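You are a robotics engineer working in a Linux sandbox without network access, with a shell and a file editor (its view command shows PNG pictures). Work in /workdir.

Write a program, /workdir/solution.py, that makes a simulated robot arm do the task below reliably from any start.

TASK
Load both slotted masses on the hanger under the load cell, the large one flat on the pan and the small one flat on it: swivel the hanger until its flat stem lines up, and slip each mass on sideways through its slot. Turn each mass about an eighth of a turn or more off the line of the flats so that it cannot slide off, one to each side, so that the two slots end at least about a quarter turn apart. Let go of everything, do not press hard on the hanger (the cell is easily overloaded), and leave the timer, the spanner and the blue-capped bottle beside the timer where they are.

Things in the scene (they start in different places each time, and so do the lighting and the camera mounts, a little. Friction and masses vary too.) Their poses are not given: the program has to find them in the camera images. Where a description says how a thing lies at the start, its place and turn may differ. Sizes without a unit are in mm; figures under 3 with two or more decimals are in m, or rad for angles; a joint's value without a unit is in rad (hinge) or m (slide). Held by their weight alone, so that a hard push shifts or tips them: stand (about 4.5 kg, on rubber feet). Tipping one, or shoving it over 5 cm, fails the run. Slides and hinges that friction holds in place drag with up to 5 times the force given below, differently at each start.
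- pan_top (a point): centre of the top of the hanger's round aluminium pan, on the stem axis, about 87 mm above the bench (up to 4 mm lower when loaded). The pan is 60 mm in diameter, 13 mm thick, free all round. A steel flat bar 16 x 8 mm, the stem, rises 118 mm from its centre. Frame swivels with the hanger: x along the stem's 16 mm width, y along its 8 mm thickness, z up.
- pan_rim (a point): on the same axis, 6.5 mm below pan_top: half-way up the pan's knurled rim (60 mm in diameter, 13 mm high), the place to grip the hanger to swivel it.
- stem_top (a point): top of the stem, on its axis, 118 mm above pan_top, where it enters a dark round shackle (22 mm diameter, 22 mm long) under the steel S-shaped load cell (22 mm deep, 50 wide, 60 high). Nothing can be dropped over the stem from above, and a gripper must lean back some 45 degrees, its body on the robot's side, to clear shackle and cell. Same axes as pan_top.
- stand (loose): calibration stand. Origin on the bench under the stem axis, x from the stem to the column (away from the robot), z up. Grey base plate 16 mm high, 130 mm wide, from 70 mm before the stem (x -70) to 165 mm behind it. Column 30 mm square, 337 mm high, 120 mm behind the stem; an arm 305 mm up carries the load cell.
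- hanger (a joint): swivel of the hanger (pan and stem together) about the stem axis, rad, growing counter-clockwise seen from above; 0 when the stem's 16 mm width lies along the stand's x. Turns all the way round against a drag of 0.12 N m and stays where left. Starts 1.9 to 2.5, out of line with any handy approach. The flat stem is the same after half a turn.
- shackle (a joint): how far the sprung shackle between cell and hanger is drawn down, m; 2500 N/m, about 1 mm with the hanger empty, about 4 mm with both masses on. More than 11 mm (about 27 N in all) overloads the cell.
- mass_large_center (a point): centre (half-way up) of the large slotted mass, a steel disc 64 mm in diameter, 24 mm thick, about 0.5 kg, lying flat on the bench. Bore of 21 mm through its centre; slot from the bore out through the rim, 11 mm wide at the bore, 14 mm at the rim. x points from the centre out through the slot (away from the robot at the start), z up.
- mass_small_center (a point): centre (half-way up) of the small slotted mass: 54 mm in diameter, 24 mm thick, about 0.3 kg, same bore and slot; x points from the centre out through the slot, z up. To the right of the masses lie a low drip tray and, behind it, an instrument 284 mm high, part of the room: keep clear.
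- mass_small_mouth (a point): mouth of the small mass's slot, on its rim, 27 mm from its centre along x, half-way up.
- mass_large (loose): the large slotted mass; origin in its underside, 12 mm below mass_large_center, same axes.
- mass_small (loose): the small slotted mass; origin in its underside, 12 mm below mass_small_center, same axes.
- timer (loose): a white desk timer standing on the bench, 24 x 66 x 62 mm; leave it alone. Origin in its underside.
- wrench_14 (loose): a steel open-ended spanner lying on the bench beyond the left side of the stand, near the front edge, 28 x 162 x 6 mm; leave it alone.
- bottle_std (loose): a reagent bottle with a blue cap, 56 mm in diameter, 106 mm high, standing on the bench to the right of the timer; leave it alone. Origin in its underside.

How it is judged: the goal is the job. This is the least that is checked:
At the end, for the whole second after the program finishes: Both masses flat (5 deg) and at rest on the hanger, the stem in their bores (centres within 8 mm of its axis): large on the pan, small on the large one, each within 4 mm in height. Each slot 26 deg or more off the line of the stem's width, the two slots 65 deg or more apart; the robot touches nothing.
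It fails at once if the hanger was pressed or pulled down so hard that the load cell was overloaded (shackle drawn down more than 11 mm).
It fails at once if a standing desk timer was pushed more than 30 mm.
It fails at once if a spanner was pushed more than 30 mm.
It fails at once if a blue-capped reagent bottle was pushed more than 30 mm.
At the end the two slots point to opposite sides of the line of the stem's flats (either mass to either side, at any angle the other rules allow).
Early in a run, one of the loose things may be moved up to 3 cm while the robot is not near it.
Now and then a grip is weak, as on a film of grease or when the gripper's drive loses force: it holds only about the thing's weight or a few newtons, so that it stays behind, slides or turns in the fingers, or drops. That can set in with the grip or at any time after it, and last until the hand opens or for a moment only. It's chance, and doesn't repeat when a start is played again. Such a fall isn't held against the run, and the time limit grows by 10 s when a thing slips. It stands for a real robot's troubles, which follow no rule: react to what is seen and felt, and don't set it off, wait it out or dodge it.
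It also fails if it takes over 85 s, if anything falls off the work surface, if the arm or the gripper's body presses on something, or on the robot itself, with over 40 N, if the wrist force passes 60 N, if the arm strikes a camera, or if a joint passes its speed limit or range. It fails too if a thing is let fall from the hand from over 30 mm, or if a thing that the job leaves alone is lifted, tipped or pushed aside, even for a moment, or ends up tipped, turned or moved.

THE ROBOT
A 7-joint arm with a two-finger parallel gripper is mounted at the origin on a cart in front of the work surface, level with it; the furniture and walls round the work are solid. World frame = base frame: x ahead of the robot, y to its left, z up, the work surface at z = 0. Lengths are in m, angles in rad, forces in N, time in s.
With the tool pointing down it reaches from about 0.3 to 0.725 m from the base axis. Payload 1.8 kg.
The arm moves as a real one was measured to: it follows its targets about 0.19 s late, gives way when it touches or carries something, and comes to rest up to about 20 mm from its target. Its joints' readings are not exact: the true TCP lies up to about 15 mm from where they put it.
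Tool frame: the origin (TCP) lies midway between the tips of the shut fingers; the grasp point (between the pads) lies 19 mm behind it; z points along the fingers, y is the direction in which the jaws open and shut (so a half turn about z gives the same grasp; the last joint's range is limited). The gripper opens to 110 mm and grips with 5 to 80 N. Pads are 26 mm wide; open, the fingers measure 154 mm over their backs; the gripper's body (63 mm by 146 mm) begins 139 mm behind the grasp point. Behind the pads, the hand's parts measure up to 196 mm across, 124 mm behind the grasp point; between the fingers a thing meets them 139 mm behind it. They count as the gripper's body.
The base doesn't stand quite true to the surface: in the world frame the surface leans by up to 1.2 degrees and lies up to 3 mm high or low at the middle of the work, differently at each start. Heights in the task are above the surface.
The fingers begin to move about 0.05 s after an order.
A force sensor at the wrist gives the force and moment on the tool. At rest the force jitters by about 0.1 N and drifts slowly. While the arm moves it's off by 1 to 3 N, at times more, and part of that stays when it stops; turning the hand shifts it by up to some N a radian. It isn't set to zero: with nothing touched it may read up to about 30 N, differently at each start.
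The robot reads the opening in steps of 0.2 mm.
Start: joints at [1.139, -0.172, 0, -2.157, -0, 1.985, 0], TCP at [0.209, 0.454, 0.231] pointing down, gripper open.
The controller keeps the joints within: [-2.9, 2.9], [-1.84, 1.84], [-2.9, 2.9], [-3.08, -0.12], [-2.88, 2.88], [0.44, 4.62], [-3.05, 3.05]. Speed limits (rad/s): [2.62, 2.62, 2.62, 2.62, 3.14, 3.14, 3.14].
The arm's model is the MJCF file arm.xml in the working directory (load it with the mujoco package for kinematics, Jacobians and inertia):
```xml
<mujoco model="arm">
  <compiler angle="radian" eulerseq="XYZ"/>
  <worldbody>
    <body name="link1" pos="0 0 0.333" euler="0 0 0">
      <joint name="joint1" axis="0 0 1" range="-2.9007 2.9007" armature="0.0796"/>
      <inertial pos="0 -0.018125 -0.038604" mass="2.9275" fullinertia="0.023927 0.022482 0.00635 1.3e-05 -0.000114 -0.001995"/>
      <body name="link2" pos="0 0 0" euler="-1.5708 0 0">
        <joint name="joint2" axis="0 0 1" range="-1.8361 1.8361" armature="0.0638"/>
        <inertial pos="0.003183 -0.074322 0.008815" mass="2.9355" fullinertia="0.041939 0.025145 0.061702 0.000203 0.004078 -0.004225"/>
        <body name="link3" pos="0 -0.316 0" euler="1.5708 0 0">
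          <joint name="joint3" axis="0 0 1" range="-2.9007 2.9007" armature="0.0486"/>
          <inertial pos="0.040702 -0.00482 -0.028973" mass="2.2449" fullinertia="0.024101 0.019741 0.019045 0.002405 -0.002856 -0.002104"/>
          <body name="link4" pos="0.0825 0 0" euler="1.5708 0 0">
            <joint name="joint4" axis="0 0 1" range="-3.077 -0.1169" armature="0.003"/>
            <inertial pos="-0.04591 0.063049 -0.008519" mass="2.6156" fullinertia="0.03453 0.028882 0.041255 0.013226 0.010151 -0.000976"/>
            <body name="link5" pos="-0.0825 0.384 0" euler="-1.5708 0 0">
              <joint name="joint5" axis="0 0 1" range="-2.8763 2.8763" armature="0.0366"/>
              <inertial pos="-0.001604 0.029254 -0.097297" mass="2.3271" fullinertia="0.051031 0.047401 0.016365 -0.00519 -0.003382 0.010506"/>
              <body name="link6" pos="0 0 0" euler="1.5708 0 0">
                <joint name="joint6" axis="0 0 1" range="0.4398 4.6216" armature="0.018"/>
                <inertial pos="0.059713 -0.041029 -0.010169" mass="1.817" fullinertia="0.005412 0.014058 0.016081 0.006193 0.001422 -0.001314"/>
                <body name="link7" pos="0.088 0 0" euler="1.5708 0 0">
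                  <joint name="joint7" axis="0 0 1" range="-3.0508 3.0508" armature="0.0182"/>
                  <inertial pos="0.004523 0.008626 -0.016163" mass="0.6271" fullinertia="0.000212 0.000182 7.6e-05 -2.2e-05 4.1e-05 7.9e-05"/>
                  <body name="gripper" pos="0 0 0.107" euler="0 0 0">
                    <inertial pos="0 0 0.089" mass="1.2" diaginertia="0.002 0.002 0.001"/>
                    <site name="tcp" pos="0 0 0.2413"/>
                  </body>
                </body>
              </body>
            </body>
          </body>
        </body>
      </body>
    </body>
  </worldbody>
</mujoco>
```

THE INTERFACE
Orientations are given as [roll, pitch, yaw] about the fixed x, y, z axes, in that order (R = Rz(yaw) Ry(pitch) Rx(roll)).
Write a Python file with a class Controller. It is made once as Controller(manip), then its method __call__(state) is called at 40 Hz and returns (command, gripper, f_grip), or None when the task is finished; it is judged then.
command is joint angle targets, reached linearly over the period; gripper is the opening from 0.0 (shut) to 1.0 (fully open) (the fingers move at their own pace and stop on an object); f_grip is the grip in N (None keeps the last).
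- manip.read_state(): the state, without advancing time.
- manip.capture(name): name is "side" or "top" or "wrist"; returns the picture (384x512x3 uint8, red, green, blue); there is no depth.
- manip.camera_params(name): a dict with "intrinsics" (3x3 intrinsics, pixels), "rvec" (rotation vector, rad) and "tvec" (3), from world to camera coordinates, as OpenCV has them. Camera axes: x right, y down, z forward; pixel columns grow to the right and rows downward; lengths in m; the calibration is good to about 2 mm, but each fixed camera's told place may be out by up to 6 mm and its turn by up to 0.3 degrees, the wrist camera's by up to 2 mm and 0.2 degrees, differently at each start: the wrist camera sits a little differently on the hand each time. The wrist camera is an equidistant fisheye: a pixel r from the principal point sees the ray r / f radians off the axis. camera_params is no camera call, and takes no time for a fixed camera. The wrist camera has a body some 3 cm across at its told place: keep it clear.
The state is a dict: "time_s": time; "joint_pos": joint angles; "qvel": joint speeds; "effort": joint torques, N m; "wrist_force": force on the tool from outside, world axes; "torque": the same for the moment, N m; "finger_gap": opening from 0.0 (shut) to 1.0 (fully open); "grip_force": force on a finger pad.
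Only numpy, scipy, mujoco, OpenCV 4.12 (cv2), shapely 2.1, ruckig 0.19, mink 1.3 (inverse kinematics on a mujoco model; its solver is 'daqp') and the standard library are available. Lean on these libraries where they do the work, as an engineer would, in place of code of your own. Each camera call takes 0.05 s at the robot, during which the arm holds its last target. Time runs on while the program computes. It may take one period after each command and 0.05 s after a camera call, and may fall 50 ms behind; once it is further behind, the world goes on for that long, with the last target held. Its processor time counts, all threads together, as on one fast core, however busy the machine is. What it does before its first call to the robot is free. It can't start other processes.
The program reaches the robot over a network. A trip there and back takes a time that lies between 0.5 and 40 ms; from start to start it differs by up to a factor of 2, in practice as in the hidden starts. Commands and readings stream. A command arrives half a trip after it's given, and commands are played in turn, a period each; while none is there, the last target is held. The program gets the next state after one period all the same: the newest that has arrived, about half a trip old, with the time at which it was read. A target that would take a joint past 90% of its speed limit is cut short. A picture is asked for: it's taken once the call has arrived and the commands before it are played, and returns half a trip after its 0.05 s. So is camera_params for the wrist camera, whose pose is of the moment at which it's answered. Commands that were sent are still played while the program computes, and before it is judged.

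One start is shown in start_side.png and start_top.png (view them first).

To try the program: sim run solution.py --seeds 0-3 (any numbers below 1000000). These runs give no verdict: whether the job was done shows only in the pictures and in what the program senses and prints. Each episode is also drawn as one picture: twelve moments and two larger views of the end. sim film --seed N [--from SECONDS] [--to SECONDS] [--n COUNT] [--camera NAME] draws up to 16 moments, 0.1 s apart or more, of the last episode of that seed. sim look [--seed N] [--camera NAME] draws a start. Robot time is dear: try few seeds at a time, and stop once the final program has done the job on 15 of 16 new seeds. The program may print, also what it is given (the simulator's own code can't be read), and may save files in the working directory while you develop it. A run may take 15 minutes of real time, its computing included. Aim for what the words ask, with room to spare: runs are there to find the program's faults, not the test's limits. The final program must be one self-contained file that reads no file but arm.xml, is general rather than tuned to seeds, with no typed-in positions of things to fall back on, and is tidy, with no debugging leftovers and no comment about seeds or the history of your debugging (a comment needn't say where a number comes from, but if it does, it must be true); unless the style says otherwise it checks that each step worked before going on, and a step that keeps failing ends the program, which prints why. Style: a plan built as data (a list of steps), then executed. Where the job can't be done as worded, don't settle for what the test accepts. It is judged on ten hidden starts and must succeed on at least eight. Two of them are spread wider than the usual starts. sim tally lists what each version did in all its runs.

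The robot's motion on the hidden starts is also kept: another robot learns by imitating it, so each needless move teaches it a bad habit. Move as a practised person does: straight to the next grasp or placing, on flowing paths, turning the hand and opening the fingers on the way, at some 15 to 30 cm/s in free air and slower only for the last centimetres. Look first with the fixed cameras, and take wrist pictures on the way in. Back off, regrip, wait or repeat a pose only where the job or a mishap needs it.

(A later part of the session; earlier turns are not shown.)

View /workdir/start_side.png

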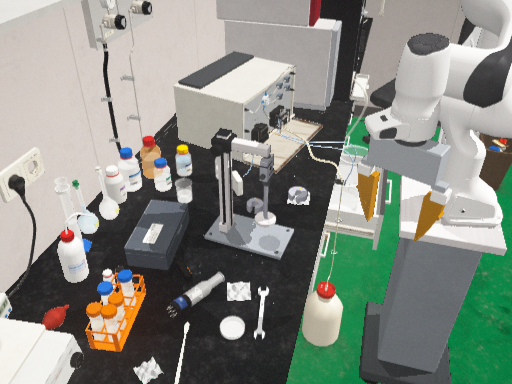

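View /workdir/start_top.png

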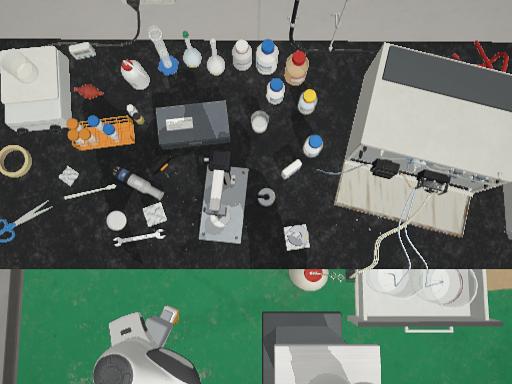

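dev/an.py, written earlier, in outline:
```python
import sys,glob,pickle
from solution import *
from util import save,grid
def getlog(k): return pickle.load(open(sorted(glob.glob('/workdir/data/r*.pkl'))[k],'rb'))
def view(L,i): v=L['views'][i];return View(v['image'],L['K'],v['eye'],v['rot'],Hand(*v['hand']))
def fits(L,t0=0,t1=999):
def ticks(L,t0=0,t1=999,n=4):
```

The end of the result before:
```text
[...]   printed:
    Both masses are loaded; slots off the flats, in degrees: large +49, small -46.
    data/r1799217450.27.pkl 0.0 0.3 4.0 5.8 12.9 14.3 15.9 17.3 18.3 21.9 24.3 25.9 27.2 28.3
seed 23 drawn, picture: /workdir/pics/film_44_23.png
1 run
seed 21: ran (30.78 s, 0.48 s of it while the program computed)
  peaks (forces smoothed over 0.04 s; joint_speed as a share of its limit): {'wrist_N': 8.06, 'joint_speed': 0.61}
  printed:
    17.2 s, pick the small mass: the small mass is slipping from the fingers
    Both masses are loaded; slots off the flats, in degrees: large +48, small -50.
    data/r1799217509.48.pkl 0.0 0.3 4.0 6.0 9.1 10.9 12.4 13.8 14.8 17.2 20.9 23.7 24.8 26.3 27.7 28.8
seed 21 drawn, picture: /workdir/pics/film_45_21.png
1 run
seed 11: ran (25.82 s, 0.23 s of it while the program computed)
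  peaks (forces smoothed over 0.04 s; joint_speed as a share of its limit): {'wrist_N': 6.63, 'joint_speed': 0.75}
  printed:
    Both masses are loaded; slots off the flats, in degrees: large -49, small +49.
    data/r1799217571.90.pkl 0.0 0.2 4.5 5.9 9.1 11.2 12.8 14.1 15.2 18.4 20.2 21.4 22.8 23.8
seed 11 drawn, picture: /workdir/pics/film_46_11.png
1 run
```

```bash
cd /workdir/dev; python -c "
from an import *
L=getlog(-2);print(L['steps']);fits(L,14.8,24);ticks(L,15.5,24,4)
idx=[i for i,v in enumerate(L['views']) if 15<v['t']<24];print(idx);pics(L,idx[:8],n=4)"
```

View /tmp/z0.png

```text
[(0.0083, 'survey the bench'), (0.3167, 'grip the pan'), (4.025, 'swivel the hanger'), (5.9667, 'pick the large mass'), (9.0667, 'line up the large mass'), (10.8833, 'slip on the large mass'), (12.4417, 'twist the large mass'), (13.8083, 'set down the large mass'), (14.775, 'pick the small mass'), (17.2167, 'RECOVER pick the small mass'), (20.875, 'pick the small mass'), (23.7083, 'line up the small mass'), (24.775, 'slip on the small mass'), (26.325, 'twist the small mass'), (27.6833, 'set down the small mass'), (28.775, 'stand clear')]
15 15.79 pick the sma small [646.9  31.2  -0.3] [114.2  -0.1   0.1] S bore:1.0 rim:1.0 slot:0.9 
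16 16.26 pick the sma small [646.7  32.    1.9] [116.5  -0.2   0.3]  bore:1.0 rim:0.9 slot:0.9 dot:1.0 
17 16.50 pick the sma small [646.3  31.4   2.9] [116.8  -0.4   0.6]  bore:1.0 rim:0.9 slot:0.8 dot:1.0 
18 17.17 pick the sma small [646.2  32.1   3.4] [116.   -0.5   0.7]  bore:1.0 rim:1.0 slot:1.0 dot:1.0 
19 17.61 RECOVER pick small [647.1  31.9  12. ] [116.3  -1.1   0.6]  bore:1.0 rim:1.0 slot:1.0 dot:0.0 inhand [-15.3   0.1   5.1]
19 17.61 RECOVER pick small [646.5  31.6  13. ] [116.9  -1.1   1.8] S bore:1.0 rim:0.9 slot:1.0 dot:0.0 inhand [-15.1  -0.2   4. ]
20 20.88 RECOVER pick small [582.4  77.7   3.6] [85.2 -0.   0.3] S bore:1.0 rim:1.0 slot:1.0 dot:1.0 
21 22.32 pick the sma small [582.4  75.6   3.2] [85.8 -0.3  0.5] S bore:1.0 rim:1.0 slot:1.0 dot:1.0 
22 22.81 pick the sma small [582.8  76.5   3. ] [84.5 -0.5  0.6]  bore:1.0 rim:0.8 slot:0.8 dot:1.0 
23 23.05 pick the sma small [582.7  76.3   3.6] [85.2 -0.8  0.8]  bore:1.0 rim:0.9 slot:1.0 dot:1.0 
24 23.71 pick the sma small [582.6  76.8   3.6] [85.3 -0.8  0.7]  bore:1.0 rim:0.9 slot:1.0 dot:1.0 
15.53 pick the s [597.2  84.9  92.9  65.1] err [  2.4 -12.4  -3.   -1.9] F [-0.5 -2.7  4.9] gap 71.9 gf 0
15.62 pick the s [603.8  55.3  88.3  59.5] err [  1.9 -11.8  -2.2  -1.8] F [ 0.6 -2.5  3.7] gap 71.9 gf 0
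15.72 pick the s [613.   18.6  82.   52.3] err [ 1.1 -6.7 -1.  -1.1] F [ 3.2 -1.3  5.5] gap 71.9 gf 0
15.94 pick the s [617.6   1.6  78.2  48.8] err [-0.3 -2.6 -0.2 -0.6] F [-0.3 -2.1  4.3] gap 71.9 gf 0
16.04 pick the s [621.9   4.6  75.2  48.7] err [-1.4  1.1  1.3 -0.2] F [-0.6 -1.2  0.1] gap 71.9 gf 0
16.14 pick the s [631.5  18.5  69.1  50.1] err [0.8 7.2 1.5 0.4] F [0.4 0.6 0. ] gap 71.9 gf 0
16.31 pick the s [646.   35.8  52.3  52.1] err [ 3.1  9.5 -0.   0.7] F [ 3.   1.7 -1.7] gap 71.9 gf 0
16.41 pick the s [648.7  38.3  41.   52.5] err [ 2.3  7.6 -1.6  0.6] F [ 2.9  1.8 -0.8] gap 71.9 gf 0
16.57 pick the s [646.9  32.9  25.9  52.2] err [ 0.   1.  -3.   0.2] F [ 1.4  0.2 -1. ] gap 71.9 gf 0
16.68 pick the s [645.6  31.3  18.8  52.1] err [-1.1 -0.6 -2.6  0.1] F [ 0.9  0.8 -0.6] gap 71.9 gf 0
16.77 pick the s [645.5  31.2  15.8  52.1] err [-1.  -0.4 -0.9  0.1] F [ 0.7  0.3 -0.5] gap 71.9 gf 0
16.88 pick the s [645.8  31.8  15.4  52.1] err [-0.6  0.3  0.3  0.1] F [0.1 0.1 0.1] gap 71.9 gf 0
16.98 pick the s [645.9  32.1  15.4  52.1] err [-0.5  0.6  0.4  0.1] F [ 0.4  0.1 -0. ] gap 57.8 gf 0
17.07 pick the s [645.9  32.1  15.4  52.1] err [0. 0. 0. 0.] F [ 0.7 -0.1 -0.1] gap 50.0 gf 60
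17.24 RECOVER pi [645.4  33.2  15.5  52.3] err [-0.5  1.1  0.2  0.2] F [ 0.6 -0.8 -1.8] gap 46.7 gf 60
17.34 RECOVER pi [645.6  34.7  18.3  52.6] err [-0.3  2.6  2.9  0.4] F [ 0.3  0.5 -5.2] gap 46.7 gf 60
17.44 RECOVER pi [646.9  33.4  23.4  52.4] err [ 1.   1.4 -2.6  0.3] F [ 0.1 -0.1 -2.6] gap 46.7 gf 60
17.54 RECOVER pi [646.9  31.4  24.1  52.2] err [ 1.  -0.7 -2.   0. ] F [ 0.1 -0.4 -0.1] gap 46.7 gf 60
17.71 RECOVER pi [646.7  30.8  23.9  52.1] err [ 0.8 -1.3 -2.4 -0. ] F [-0.3 -0.2 -0.5] gap 46.7 gf 60
17.81 RECOVER pi [645.9  30.   30.2  52.2] err [-0.  -2.  -2.7  0.1] F [-1.4 -0.3 -2.6] gap 46.7 gf 60
17.91 RECOVER pi [646.6  29.9  47.8  52.3] err [ 0.7 -2.2  0.6  0.2] F [-0.9 -1.2 -0.4] gap 46.7 gf 60
18.01 RECOVER pi [647.7  31.3  64.4  51.7] err [ 2.4 -1.1  3.8 -0.2] F [ 2.2 -1.9  2.3] gap 46.7 gf 60
18.11 RECOVER pi [643.5  35.1  68.5  49.8] err [ 1.4  0.6  3.7 -0.5] F [ 1.5 -1.8  2.4] gap 46.7 gf 60
18.21 RECOVER pi [635.4  40.6  64.6  46.1] err [ 0.   1.8  1.5 -1.1] F [ 0.4 -0.4 -0.1] gap 46.7 gf 60
18.31 RECOVER pi [623.9  48.6  59.4  41.2] err [-1.5  3.4 -1.  -1.5] F [-0.5 -0.1 -0.7] gap 46.7 gf 60
18.41 RECOVER pi [611.2  58.3  54.9  35.5] err [-2.2  5.5 -2.1 -1.6] F [-1.6  0.4 -0.6] gap 46.7 gf 60
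18.51 RECOVER pi [599.2  67.7  51.7  30. ] err [-2.   7.  -2.  -1.5] F [-1.6  1.2  1.5] gap 46.7 gf 60
18.61 RECOVER pi [589.   74.5  49.6  25.3] err [-1.3  6.8 -1.  -1.1] F [-2.3  1.7  0.7] gap 46.7 gf 60
18.71 RECOVER pi [581.8  77.2  48.3  22.1] err [-0.5  4.4 -0.  -0.7] F [-2.   1.6  0.6] gap 46.7 gf 60
18.81 RECOVER pi [577.7  77.2  47.3  20.4] err [-0.1  1.5  0.2 -0.2] F [-0.6  0.3 -0.4] gap 46.7 gf 60
18.91 RECOVER pi [576.4  75.8  46.8  19.9] err [ 0.  -0.8  0.6 -0.1] F [-1.  -0.1 -0.4] gap 46.7 gf 60
19.01 RECOVER pi [576.4  74.5  45.4  19.8] err [ 0.1 -2.   1.3 -0.2] F [ 0.1 -0.7  0.7] gap 46.7 gf 60
19.11 RECOVER pi [576.2  75.6  41.3  19.8] err [-0.1 -1.   1.2 -0.2] F [ 0.  -1.   0.8] gap 46.7 gf 60
19.21 RECOVER pi [575.8  77.7  35.3  20. ] err [-0.6  1.1  0.8 -0. ] F [0.3 0.  0.5] gap 46.7 gf 60
19.31 RECOVER pi [575.4  79.4  28.6  20.1] err [-0.9  2.8  0.7  0.1] F [-0.1  0.   0.2] gap 46.7 gf 60
19.41 RECOVER pi [575.4  79.8  22.3  20.1] err [-0.9  3.2  1.   0.1] F [-0.1 -0.3  0.3] gap 46.7 gf 60
19.51 RECOVER pi [575.6  79.3  16.8  20.1] err [-0.7  2.7  1.4  0.1] F [-1.3  0.4  1.8] gap 46.7 gf 60
19.61 RECOVER pi [578.5  79.1  16.   20. ] err [ 2.2  2.5  4.9 -0. ] F [-1.3 -0.1  3.6] gap 46.7 gf 60
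19.71 RECOVER pi [580.7  78.9  15.9  19.9] err [ 4.4  2.4  7.4 -0.1] F [-0.6 -0.6  4.3] gap 46.7 gf 60
19.81 RECOVER pi [581.4  78.8  15.9  19.9] err [ 5.1  2.2 -0.  -0.1] F [-0.6 -0.1  5.4] gap 46.7 gf 60
19.91 RECOVER pi [581.3  78.9  15.8  19.9] err [ 5.   2.3 -0.  -0.1] F [-0.1  0.1  3.8] gap 60.6 gf 0
20.01 RECOVER pi [580.6  78.2  16.8  20. ] err [ 4.3  1.6  1.  -0. ] F [ 0.3 -0.3  3.6] gap 70.6 gf 0
20.11 RECOVER pi [579.   77.5  18.9  20.1] err [2.7 1.  2.5 0.1] F [0.2 0.2 1.6] gap 71.8 gf 0
20.21 RECOVER pi [576.9  76.2  27.5  20.2] err [ 0.6 -0.4  3.8  0.2] F [-0.3 -0.7  1.7] gap 71.9 gf 0
20.31 RECOVER pi [576.8  76.1  43.   20.1] err [ 0.5 -0.5  4.7  0.1] F [ 0.6 -1.1  4.1] gap 71.9 gf 0
20.41 RECOVER pi [575.4  75.9  56.4  20.1] err [ 0.1 -0.3  4.1  0.1] F [1.1 0.9 4.2] gap 71.9 gf 0
20.51 RECOVER pi [565.7  72.   65.2  19.9] err [-2.2 -1.5  2.4 -0.1] F [ 1.5 -0.1  3.3] gap 71.9 gf 0
20.61 RECOVER pi [550.1  65.8  74.7  20. ] err [-4.6 -2.9  1.  -0. ] F [ 1.6 -1.2  2.3] gap 71.9 gf 0
20.71 RECOVER pi [537.   60.3  83.9  19.9] err [-4.6 -3.7 -0.6 -0.1] F [-1.1 -2.   3.2] gap 71.9 gf 0
20.81 RECOVER pi [532.1  60.7  89.   20. ] err [-1.9 -0.5 -1.8  0. ] F [-0.9 -1.1  4.2] gap 71.9 gf 0
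20.98 pick the s [532.3  62.2  89.2  20.2] err [-1.7  1.  -1.6  0.1] F [-0.1 -0.6  3.1] gap 71.9 gf 0
21.07 pick the s [533.1  63.2  89.7  20.5] err [-1.1  2.2 -1.   0.1] F [-0.3  0.4  3.2] gap 71.9 gf 0
21.18 pick the s [534.5  64.   90.   21.9] err [-0.5  3.4 -0.6  0.5] F [-0.2  0.4  3.2] gap 71.9 gf 0
21.27 pick the s [536.4  63.   90.1  24.5] err [-0.   3.5 -0.1  0.9] F [-0.1  0.3  3.6] gap 71.9 gf 0
21.38 pick the s [539.   60.4  90.3  28.3] err [0.3 2.4 0.7 1.3] F [-1.2  0.1  4. ] gap 71.9 gf 0
21.48 pick the s [542.   57.2  89.8  33.1] err [0.2 1.2 0.9 1.7] F [-1.2  0.7  3.8] gap 71.9 gf 0
21.57 pick the s [545.3  54.6  88.5  38.8] err [-0.1  1.1  0.6  2. ] F [-1.9 -1.5  3.7] gap 71.9 gf 0
21.68 pick the s [549.2  52.3  86.6  45.2] err [-0.4  1.6 -0.3  2.2] F [-2.  -0.2  3.2] gap 71.9 gf 0
21.77 pick the s [553.6  49.9  84.3  51.9] err [-0.5  2.2 -1.6  2.3] F [-1.1  1.   3.3] gap 71.9 gf 0
21.88 pick the s [558.4  47.8  82.5  58.6] err [-0.2  3.1 -2.3  2.4] F [0.1 1.5 2.8] gap 71.9 gf 0
21.98 pick the s [563.3  44.7  81.5  64.7] err [ 0.5  2.9 -2.2  2.2] F [-0.1 -0.1  2.1] gap 71.9 gf 0
22.07 pick the s [567.6  40.8  80.5  70.1] err [ 0.9  1.6 -2.2  1.9] F [0.1 0.1 3.9] gap 71.9 gf 0
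22.18 pick the s [570.8  37.2  79.5  74.5] err [ 0.8  0.2 -2.5  1.5] F [-0.6 -1.8  3.8] gap 71.9 gf 0
22.34 pick the s [573.8  33.2  78.2  79.3] err [ 0.  -1.3 -2.9  0.7] F [-0.2 -0.3  2.8] gap 71.9 gf 0
22.44 pick the s [574.9  32.5  78.   80.8] err [-0.1 -1.7 -2.4  0.5] F [ 0.2 -1.1  3.6] gap 71.9 gf 0
22.54 pick the s [575.5  38.4  75.2  81.3] err [-0.9 -0.5 -2.3  0.2] F [-1.4 -0.5 -0. ] gap 71.9 gf 0
22.64 pick the s [577.8  51.1  68.8  81.7] err [-0.4  1.7 -2.8  0.2] F [-0.4  2.1  0.2] gap 71.9 gf 0
22.74 pick the s [581.   72.6  52.4  81.9] err [-0.4  3.7 -4.9  0.2] F [ 0.   2.9 -1.1] gap 71.9 gf 0
22.91 pick the s [581.5  77.8  42.2  81.8] err [-0.8  3.  -5.6 -0. ] F [-0.8  3.3 -0.7] gap 71.9 gf 0
23.07 pick the s [581.3  75.6  27.9  81.7] err [-1.5 -0.7 -4.6 -0.1] F [-0.8  2.5 -0.1] gap 71.9 gf 0
23.18 pick the s [581.6  74.3  20.4  81.6] err [-1.3 -2.3 -3.7 -0.2] F [-1.1  2.1 -0.2] gap 71.9 gf 0
23.27 pick the s [581.9  73.9  16.3  81.6] err [-1.  -2.6 -2.1 -0.2] F [-1.5  2.7 -1.2] gap 71.9 gf 0
23.38 pick the s [582.3  74.3  15.3  81.7] err [-0.6 -2.1 -0.6 -0.1] F [0. 0. 0.] gap 71.9 gf 0
23.48 pick the s [582.3  75.   15.2  81.8] err [-0.5 -1.4 -0.4 -0.1] F [0.3 0.3 0.2] gap 65.2 gf 0
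23.57 pick the s [582.3  75.1  15.2  81.8] err [-0.6 -1.4 -0.4 -0.1] F [0.2 0.4 0.4] gap 47.2 gf 60
23.73 line up th [582.1  74.5  15.1  81.7] err [-0.1 -0.6 -0.1 -0.1] F [1.3 2.3 0.8] gap 47.0 gf 60
23.83 line up th [580.7  69.3  15.7  81.2] err [-1.6 -5.7 -0.  -0.5] F [-0.6  0.5 -1.9] gap 47.0 gf 60
23.93 line up th [582.1  66.   22.8  81.3] err [-0.2 -9.   0.  -0.5] F [-0.1 -1.7 -5.7] gap 47.0 gf 60
[15, 16, 17, 18, 19, 20, 21, 22, 23, 24]
```

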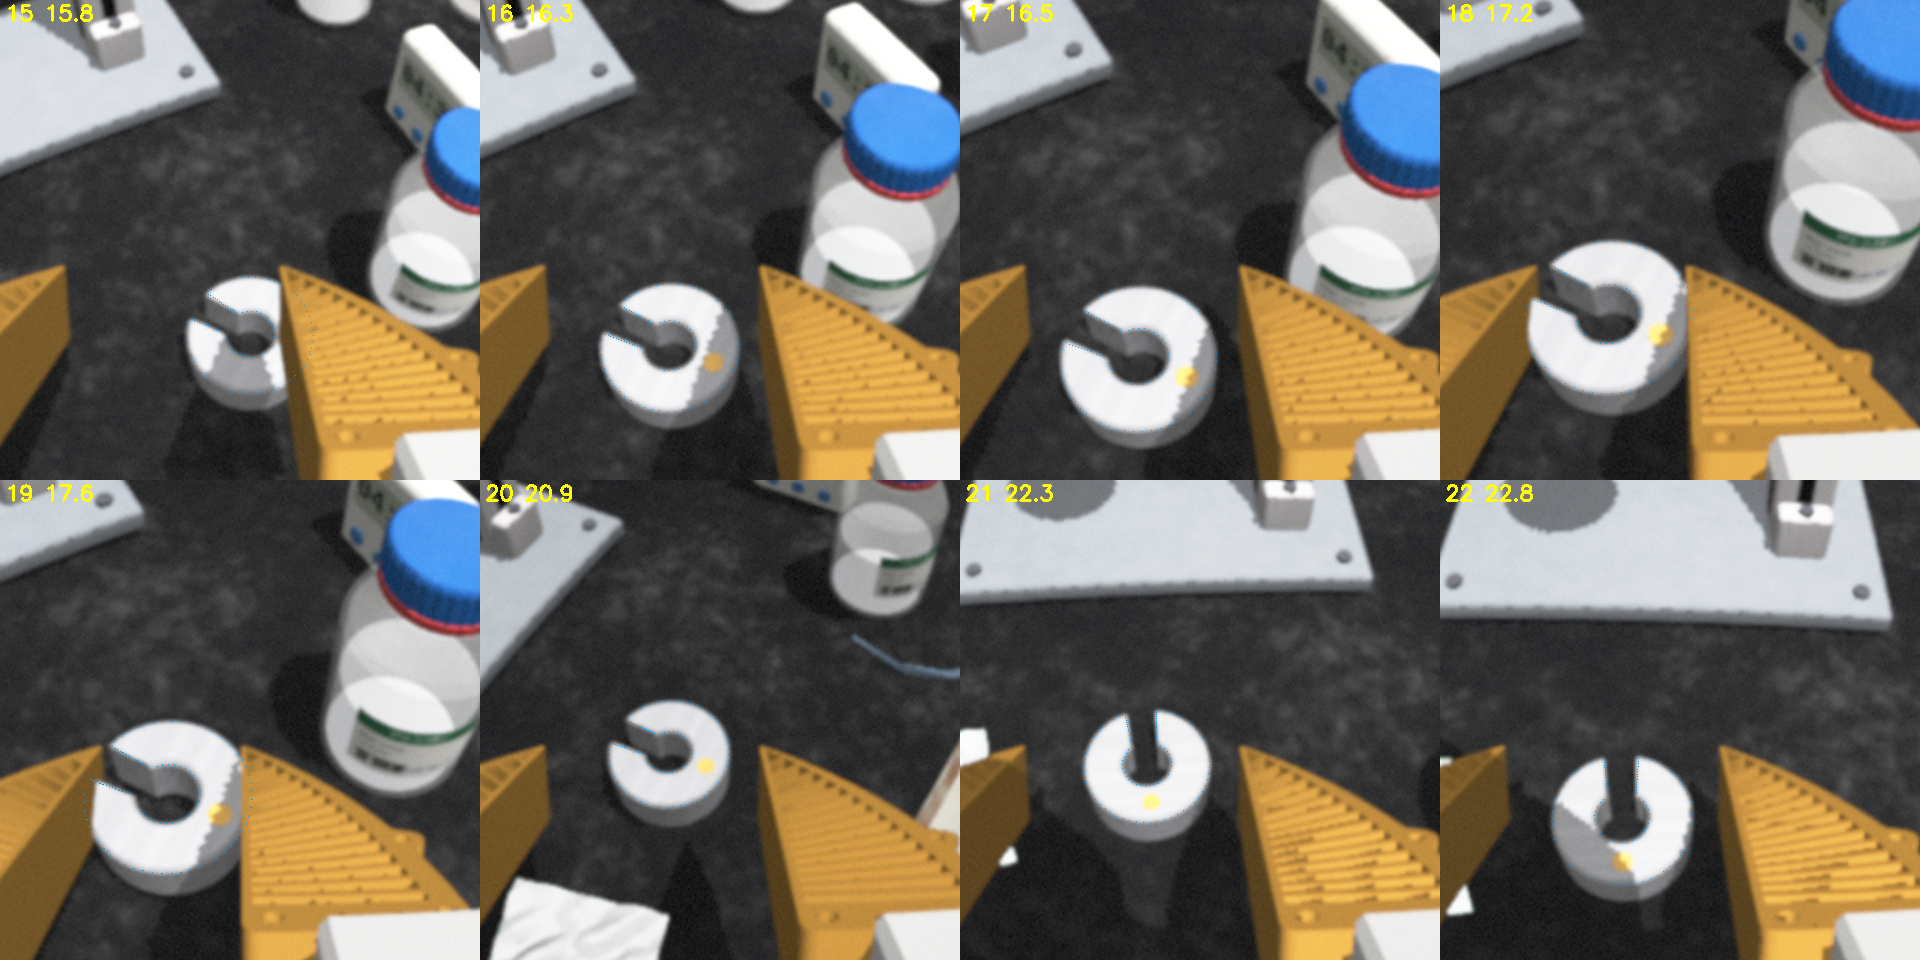

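```bash
cd /workdir/dev; python -c "
from an import *
for k in (-1,-2,-3,-4):
  L=getlog(k);T=L['ticks']
  for i in range(1,len(T)):
    if T[i]['c'][1]==0 and T[i-1]['c'][1]>0: print(' '.join('%.0f:%.1f/%.0f'%((t['st']['time_s']-T[i]['st']['time_s'])*1e3,t['st']['finger_gap']*110,t['st']['grip_force']) for t in T[i+3:i+16]))
"
```

```text
75:78.0/0 100:74.9/0 125:69.0/0 150:61.1/1 175:55.2/60 200:55.2/60 225:55.2/60 250:55.2/60 275:55.2/60 300:55.2/60 325:55.2/60 350:55.2/60 375:55.2/60
75:82.1/0 100:78.9/0 125:73.0/0 150:65.2/4 175:60.1/60 200:60.1/60 225:60.1/60 250:60.1/60 275:60.1/60 375:60.1/60 400:60.1/60 425:60.1/60 450:60.1/60
75:71.9/0 100:69.0/0 125:62.9/0 150:55.0/2 175:50.3/60 200:50.3/60 225:50.3/60 250:50.3/60 275:50.3/60 375:50.3/60 400:50.3/60 425:50.3/60 450:50.3/60
75:76.5/0 100:71.3/0 125:63.8/0 150:55.4/49 175:55.2/60 200:55.2/60 225:55.2/60 250:55.2/60 275:55.2/60 300:55.2/60 325:55.2/60 350:55.2/60 375:55.2/60
75:80.5/0 100:75.3/0 125:67.8/0 150:60.1/63 175:59.9/60 200:59.9/60 225:59.9/60 250:59.9/60 333:59.9/60 358:59.9/60 383:59.9/60 408:59.9/60 433:59.9/60
75:70.4/0 100:65.2/0 125:57.8/0 150:50.0/63 175:50.0/60 200:50.0/60 225:50.0/60 250:50.0/60 342:47.4/60 367:46.9/60 392:46.7/60 417:46.7/60 442:46.7/60
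75:70.4/0 100:65.2/0 125:57.8/0 150:49.5/44 175:47.4/60 200:47.2/60 225:47.0/60 250:47.0/60 275:47.0/60 358:47.0/60 383:47.0/60 408:47.2/60 433:47.2/60
75:77.5/0 100:73.2/0 125:66.5/0 150:58.2/2 175:55.2/60 200:55.2/60 225:55.2/60 250:55.2/60 275:55.2/60 300:55.2/60 325:55.2/60 350:55.2/60 375:55.2/60
75:81.4/0 100:77.2/0 125:70.4/0 150:62.2/5 175:60.1/60 200:60.1/60 225:60.1/60 250:60.1/60 275:60.1/60 367:60.1/60 392:60.1/60 417:60.1/60 442:60.1/60
75:81.4/0 100:77.2/0 125:70.4/0 150:62.2/5 175:60.1/60 200:60.1/60 225:60.1/60 250:60.1/60 275:60.1/60 367:60.1/60 392:60.1/60 417:60.1/60 442:60.1/60
75:71.4/0 100:67.2/0 125:60.5/0 150:52.3/4 175:50.0/60 200:50.0/60 225:50.0/60 250:50.0/60 275:50.0/60 367:50.0/60 392:50.0/60 417:50.0/60 442:50.0/60
75:77.5/0 100:73.2/0 125:66.5/0 150:58.2/3 175:55.2/60 200:55.2/60 225:55.2/60 250:55.2/60 275:55.2/60 300:55.2/60 325:55.2/60 350:55.2/60 375:55.2/60
75:81.4/0 100:77.2/0 125:70.4/0 150:62.2/5 175:60.3/60 200:60.3/60 225:60.3/60 250:60.3/60 275:60.3/60 367:60.1/60 392:60.3/60 417:60.3/60 442:60.3/60
75:81.4/0 100:77.2/0 125:70.4/0 150:62.2/5 175:60.1/60 200:60.1/60 225:60.1/60 250:60.1/60 275:60.1/60 367:57.3/60 392:57.3/60 417:57.3/60 442:57.3/60
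75:81.4/0 100:77.2/0 125:70.4/0 150:62.2/4 175:57.1/60 200:56.6/60 225:56.4/60 250:56.4/60 275:56.4/60 300:56.4/60 392:56.4/60 417:56.4/60 442:56.4/60
75:81.4/0 100:77.2/0 125:70.4/0 150:62.2/5 175:57.8/60 200:57.5/60 225:57.5/60 250:57.5/60 275:57.5/60 367:57.5/60 392:57.5/60 417:57.5/60 442:57.5/60
75:81.4/0 100:77.2/0 125:70.4/0 150:62.2/4 175:57.5/60 200:57.1/60 225:57.0/60 250:57.0/60 275:57.0/60 300:57.0/60 392:57.0/60 417:57.0/60 442:57.0/60
```

```bash
cd /workdir/dev; python -c "
from an import *
n=len(glob.glob('/workdir/data/r*.pkl'))
for k in range(-n,0):
  L=getlog(k);T=L['ticks'];run=[]
  for t in T+[None]:
    if t is not None and t['c'][1]==0 and (run or t['st']['grip_force']>30): run.append(t)
    elif run:
        g=np.array([r['st']['finger_gap']*110 for r in run[1:]]);f=np.array([r['st']['grip_force'] for r in run[1:]])
        if len(g) and (np.ptp(g)>1.5 or f.min()<45):
            ch=[0]+[j for j in range(1,len(g)) if abs(g[j]-g[j-1])>.3 or abs(f[j]-f[j-1])>5]
            print(k,'%.1f'%run[0]['st']['time_s'],len(g),' '.join('%d:%.1f/%.0f/%.0f'%(j,g[j],f[j],run[j+1]['f'][2]) for j in ch[:22]),[ (round(a,1),b) for a,b in L['steps'] if 'RECO' in b][:1])
        run=[]
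"
```

```text
-16 9.3 126 0:60.1/60/1 108:58.0/48/1 109:58.5/35/1 110:56.6/61/-0 111:55.0/60/-0 112:54.7/60/0 [(12.6, 'RECOVER twist the large mass')]
-15 8.2 28 0:60.3/60/1 4:58.9/45/3 5:59.4/37/3 11:59.4/34/-6 12:58.9/34/-7 13:57.8/34/-7 14:54.4/33/-6 15:35.9/0/-4 16:21.3/0/-3 17:12.5/0/-3 18:7.5/0/-2 19:4.4/0/1 20:2.6/0/3 21:1.6/0/4 22:0.9/0/4 23:0.5/0/4 [(8.7, 'RECOVER line up the large mass')]
-11 9.1 26 0:59.9/60/0 4:57.5/49/-1 11:57.0/47/-7 12:56.3/47/-7 13:55.0/46/-8 14:53.0/46/-7 15:43.7/3/-2 16:26.0/0/-1 17:15.3/0/-1 18:9.1/0/1 19:5.4/0/3 20:3.1/0/4 21:1.9/0/4 22:1.0/0/4 23:0.7/0/4 [(9.6, 'RECOVER line up the large mass')]
-11 12.3 226 0:57.1/60/1 17:57.3/48/-5 18:58.5/34/-4 20:55.7/60/-4 21:55.2/60/-4 [(9.6, 'RECOVER line up the large mass')]
-4 12.7 217 0:60.1/60/1 4:57.3/60/1 [(18.9, 'RECOVER set down the large mass')]
-2 17.0 105 0:50.0/60/-0 4:47.4/60/-1 5:46.9/60/-2 [(17.2, 'RECOVER pick the small mass')]
```

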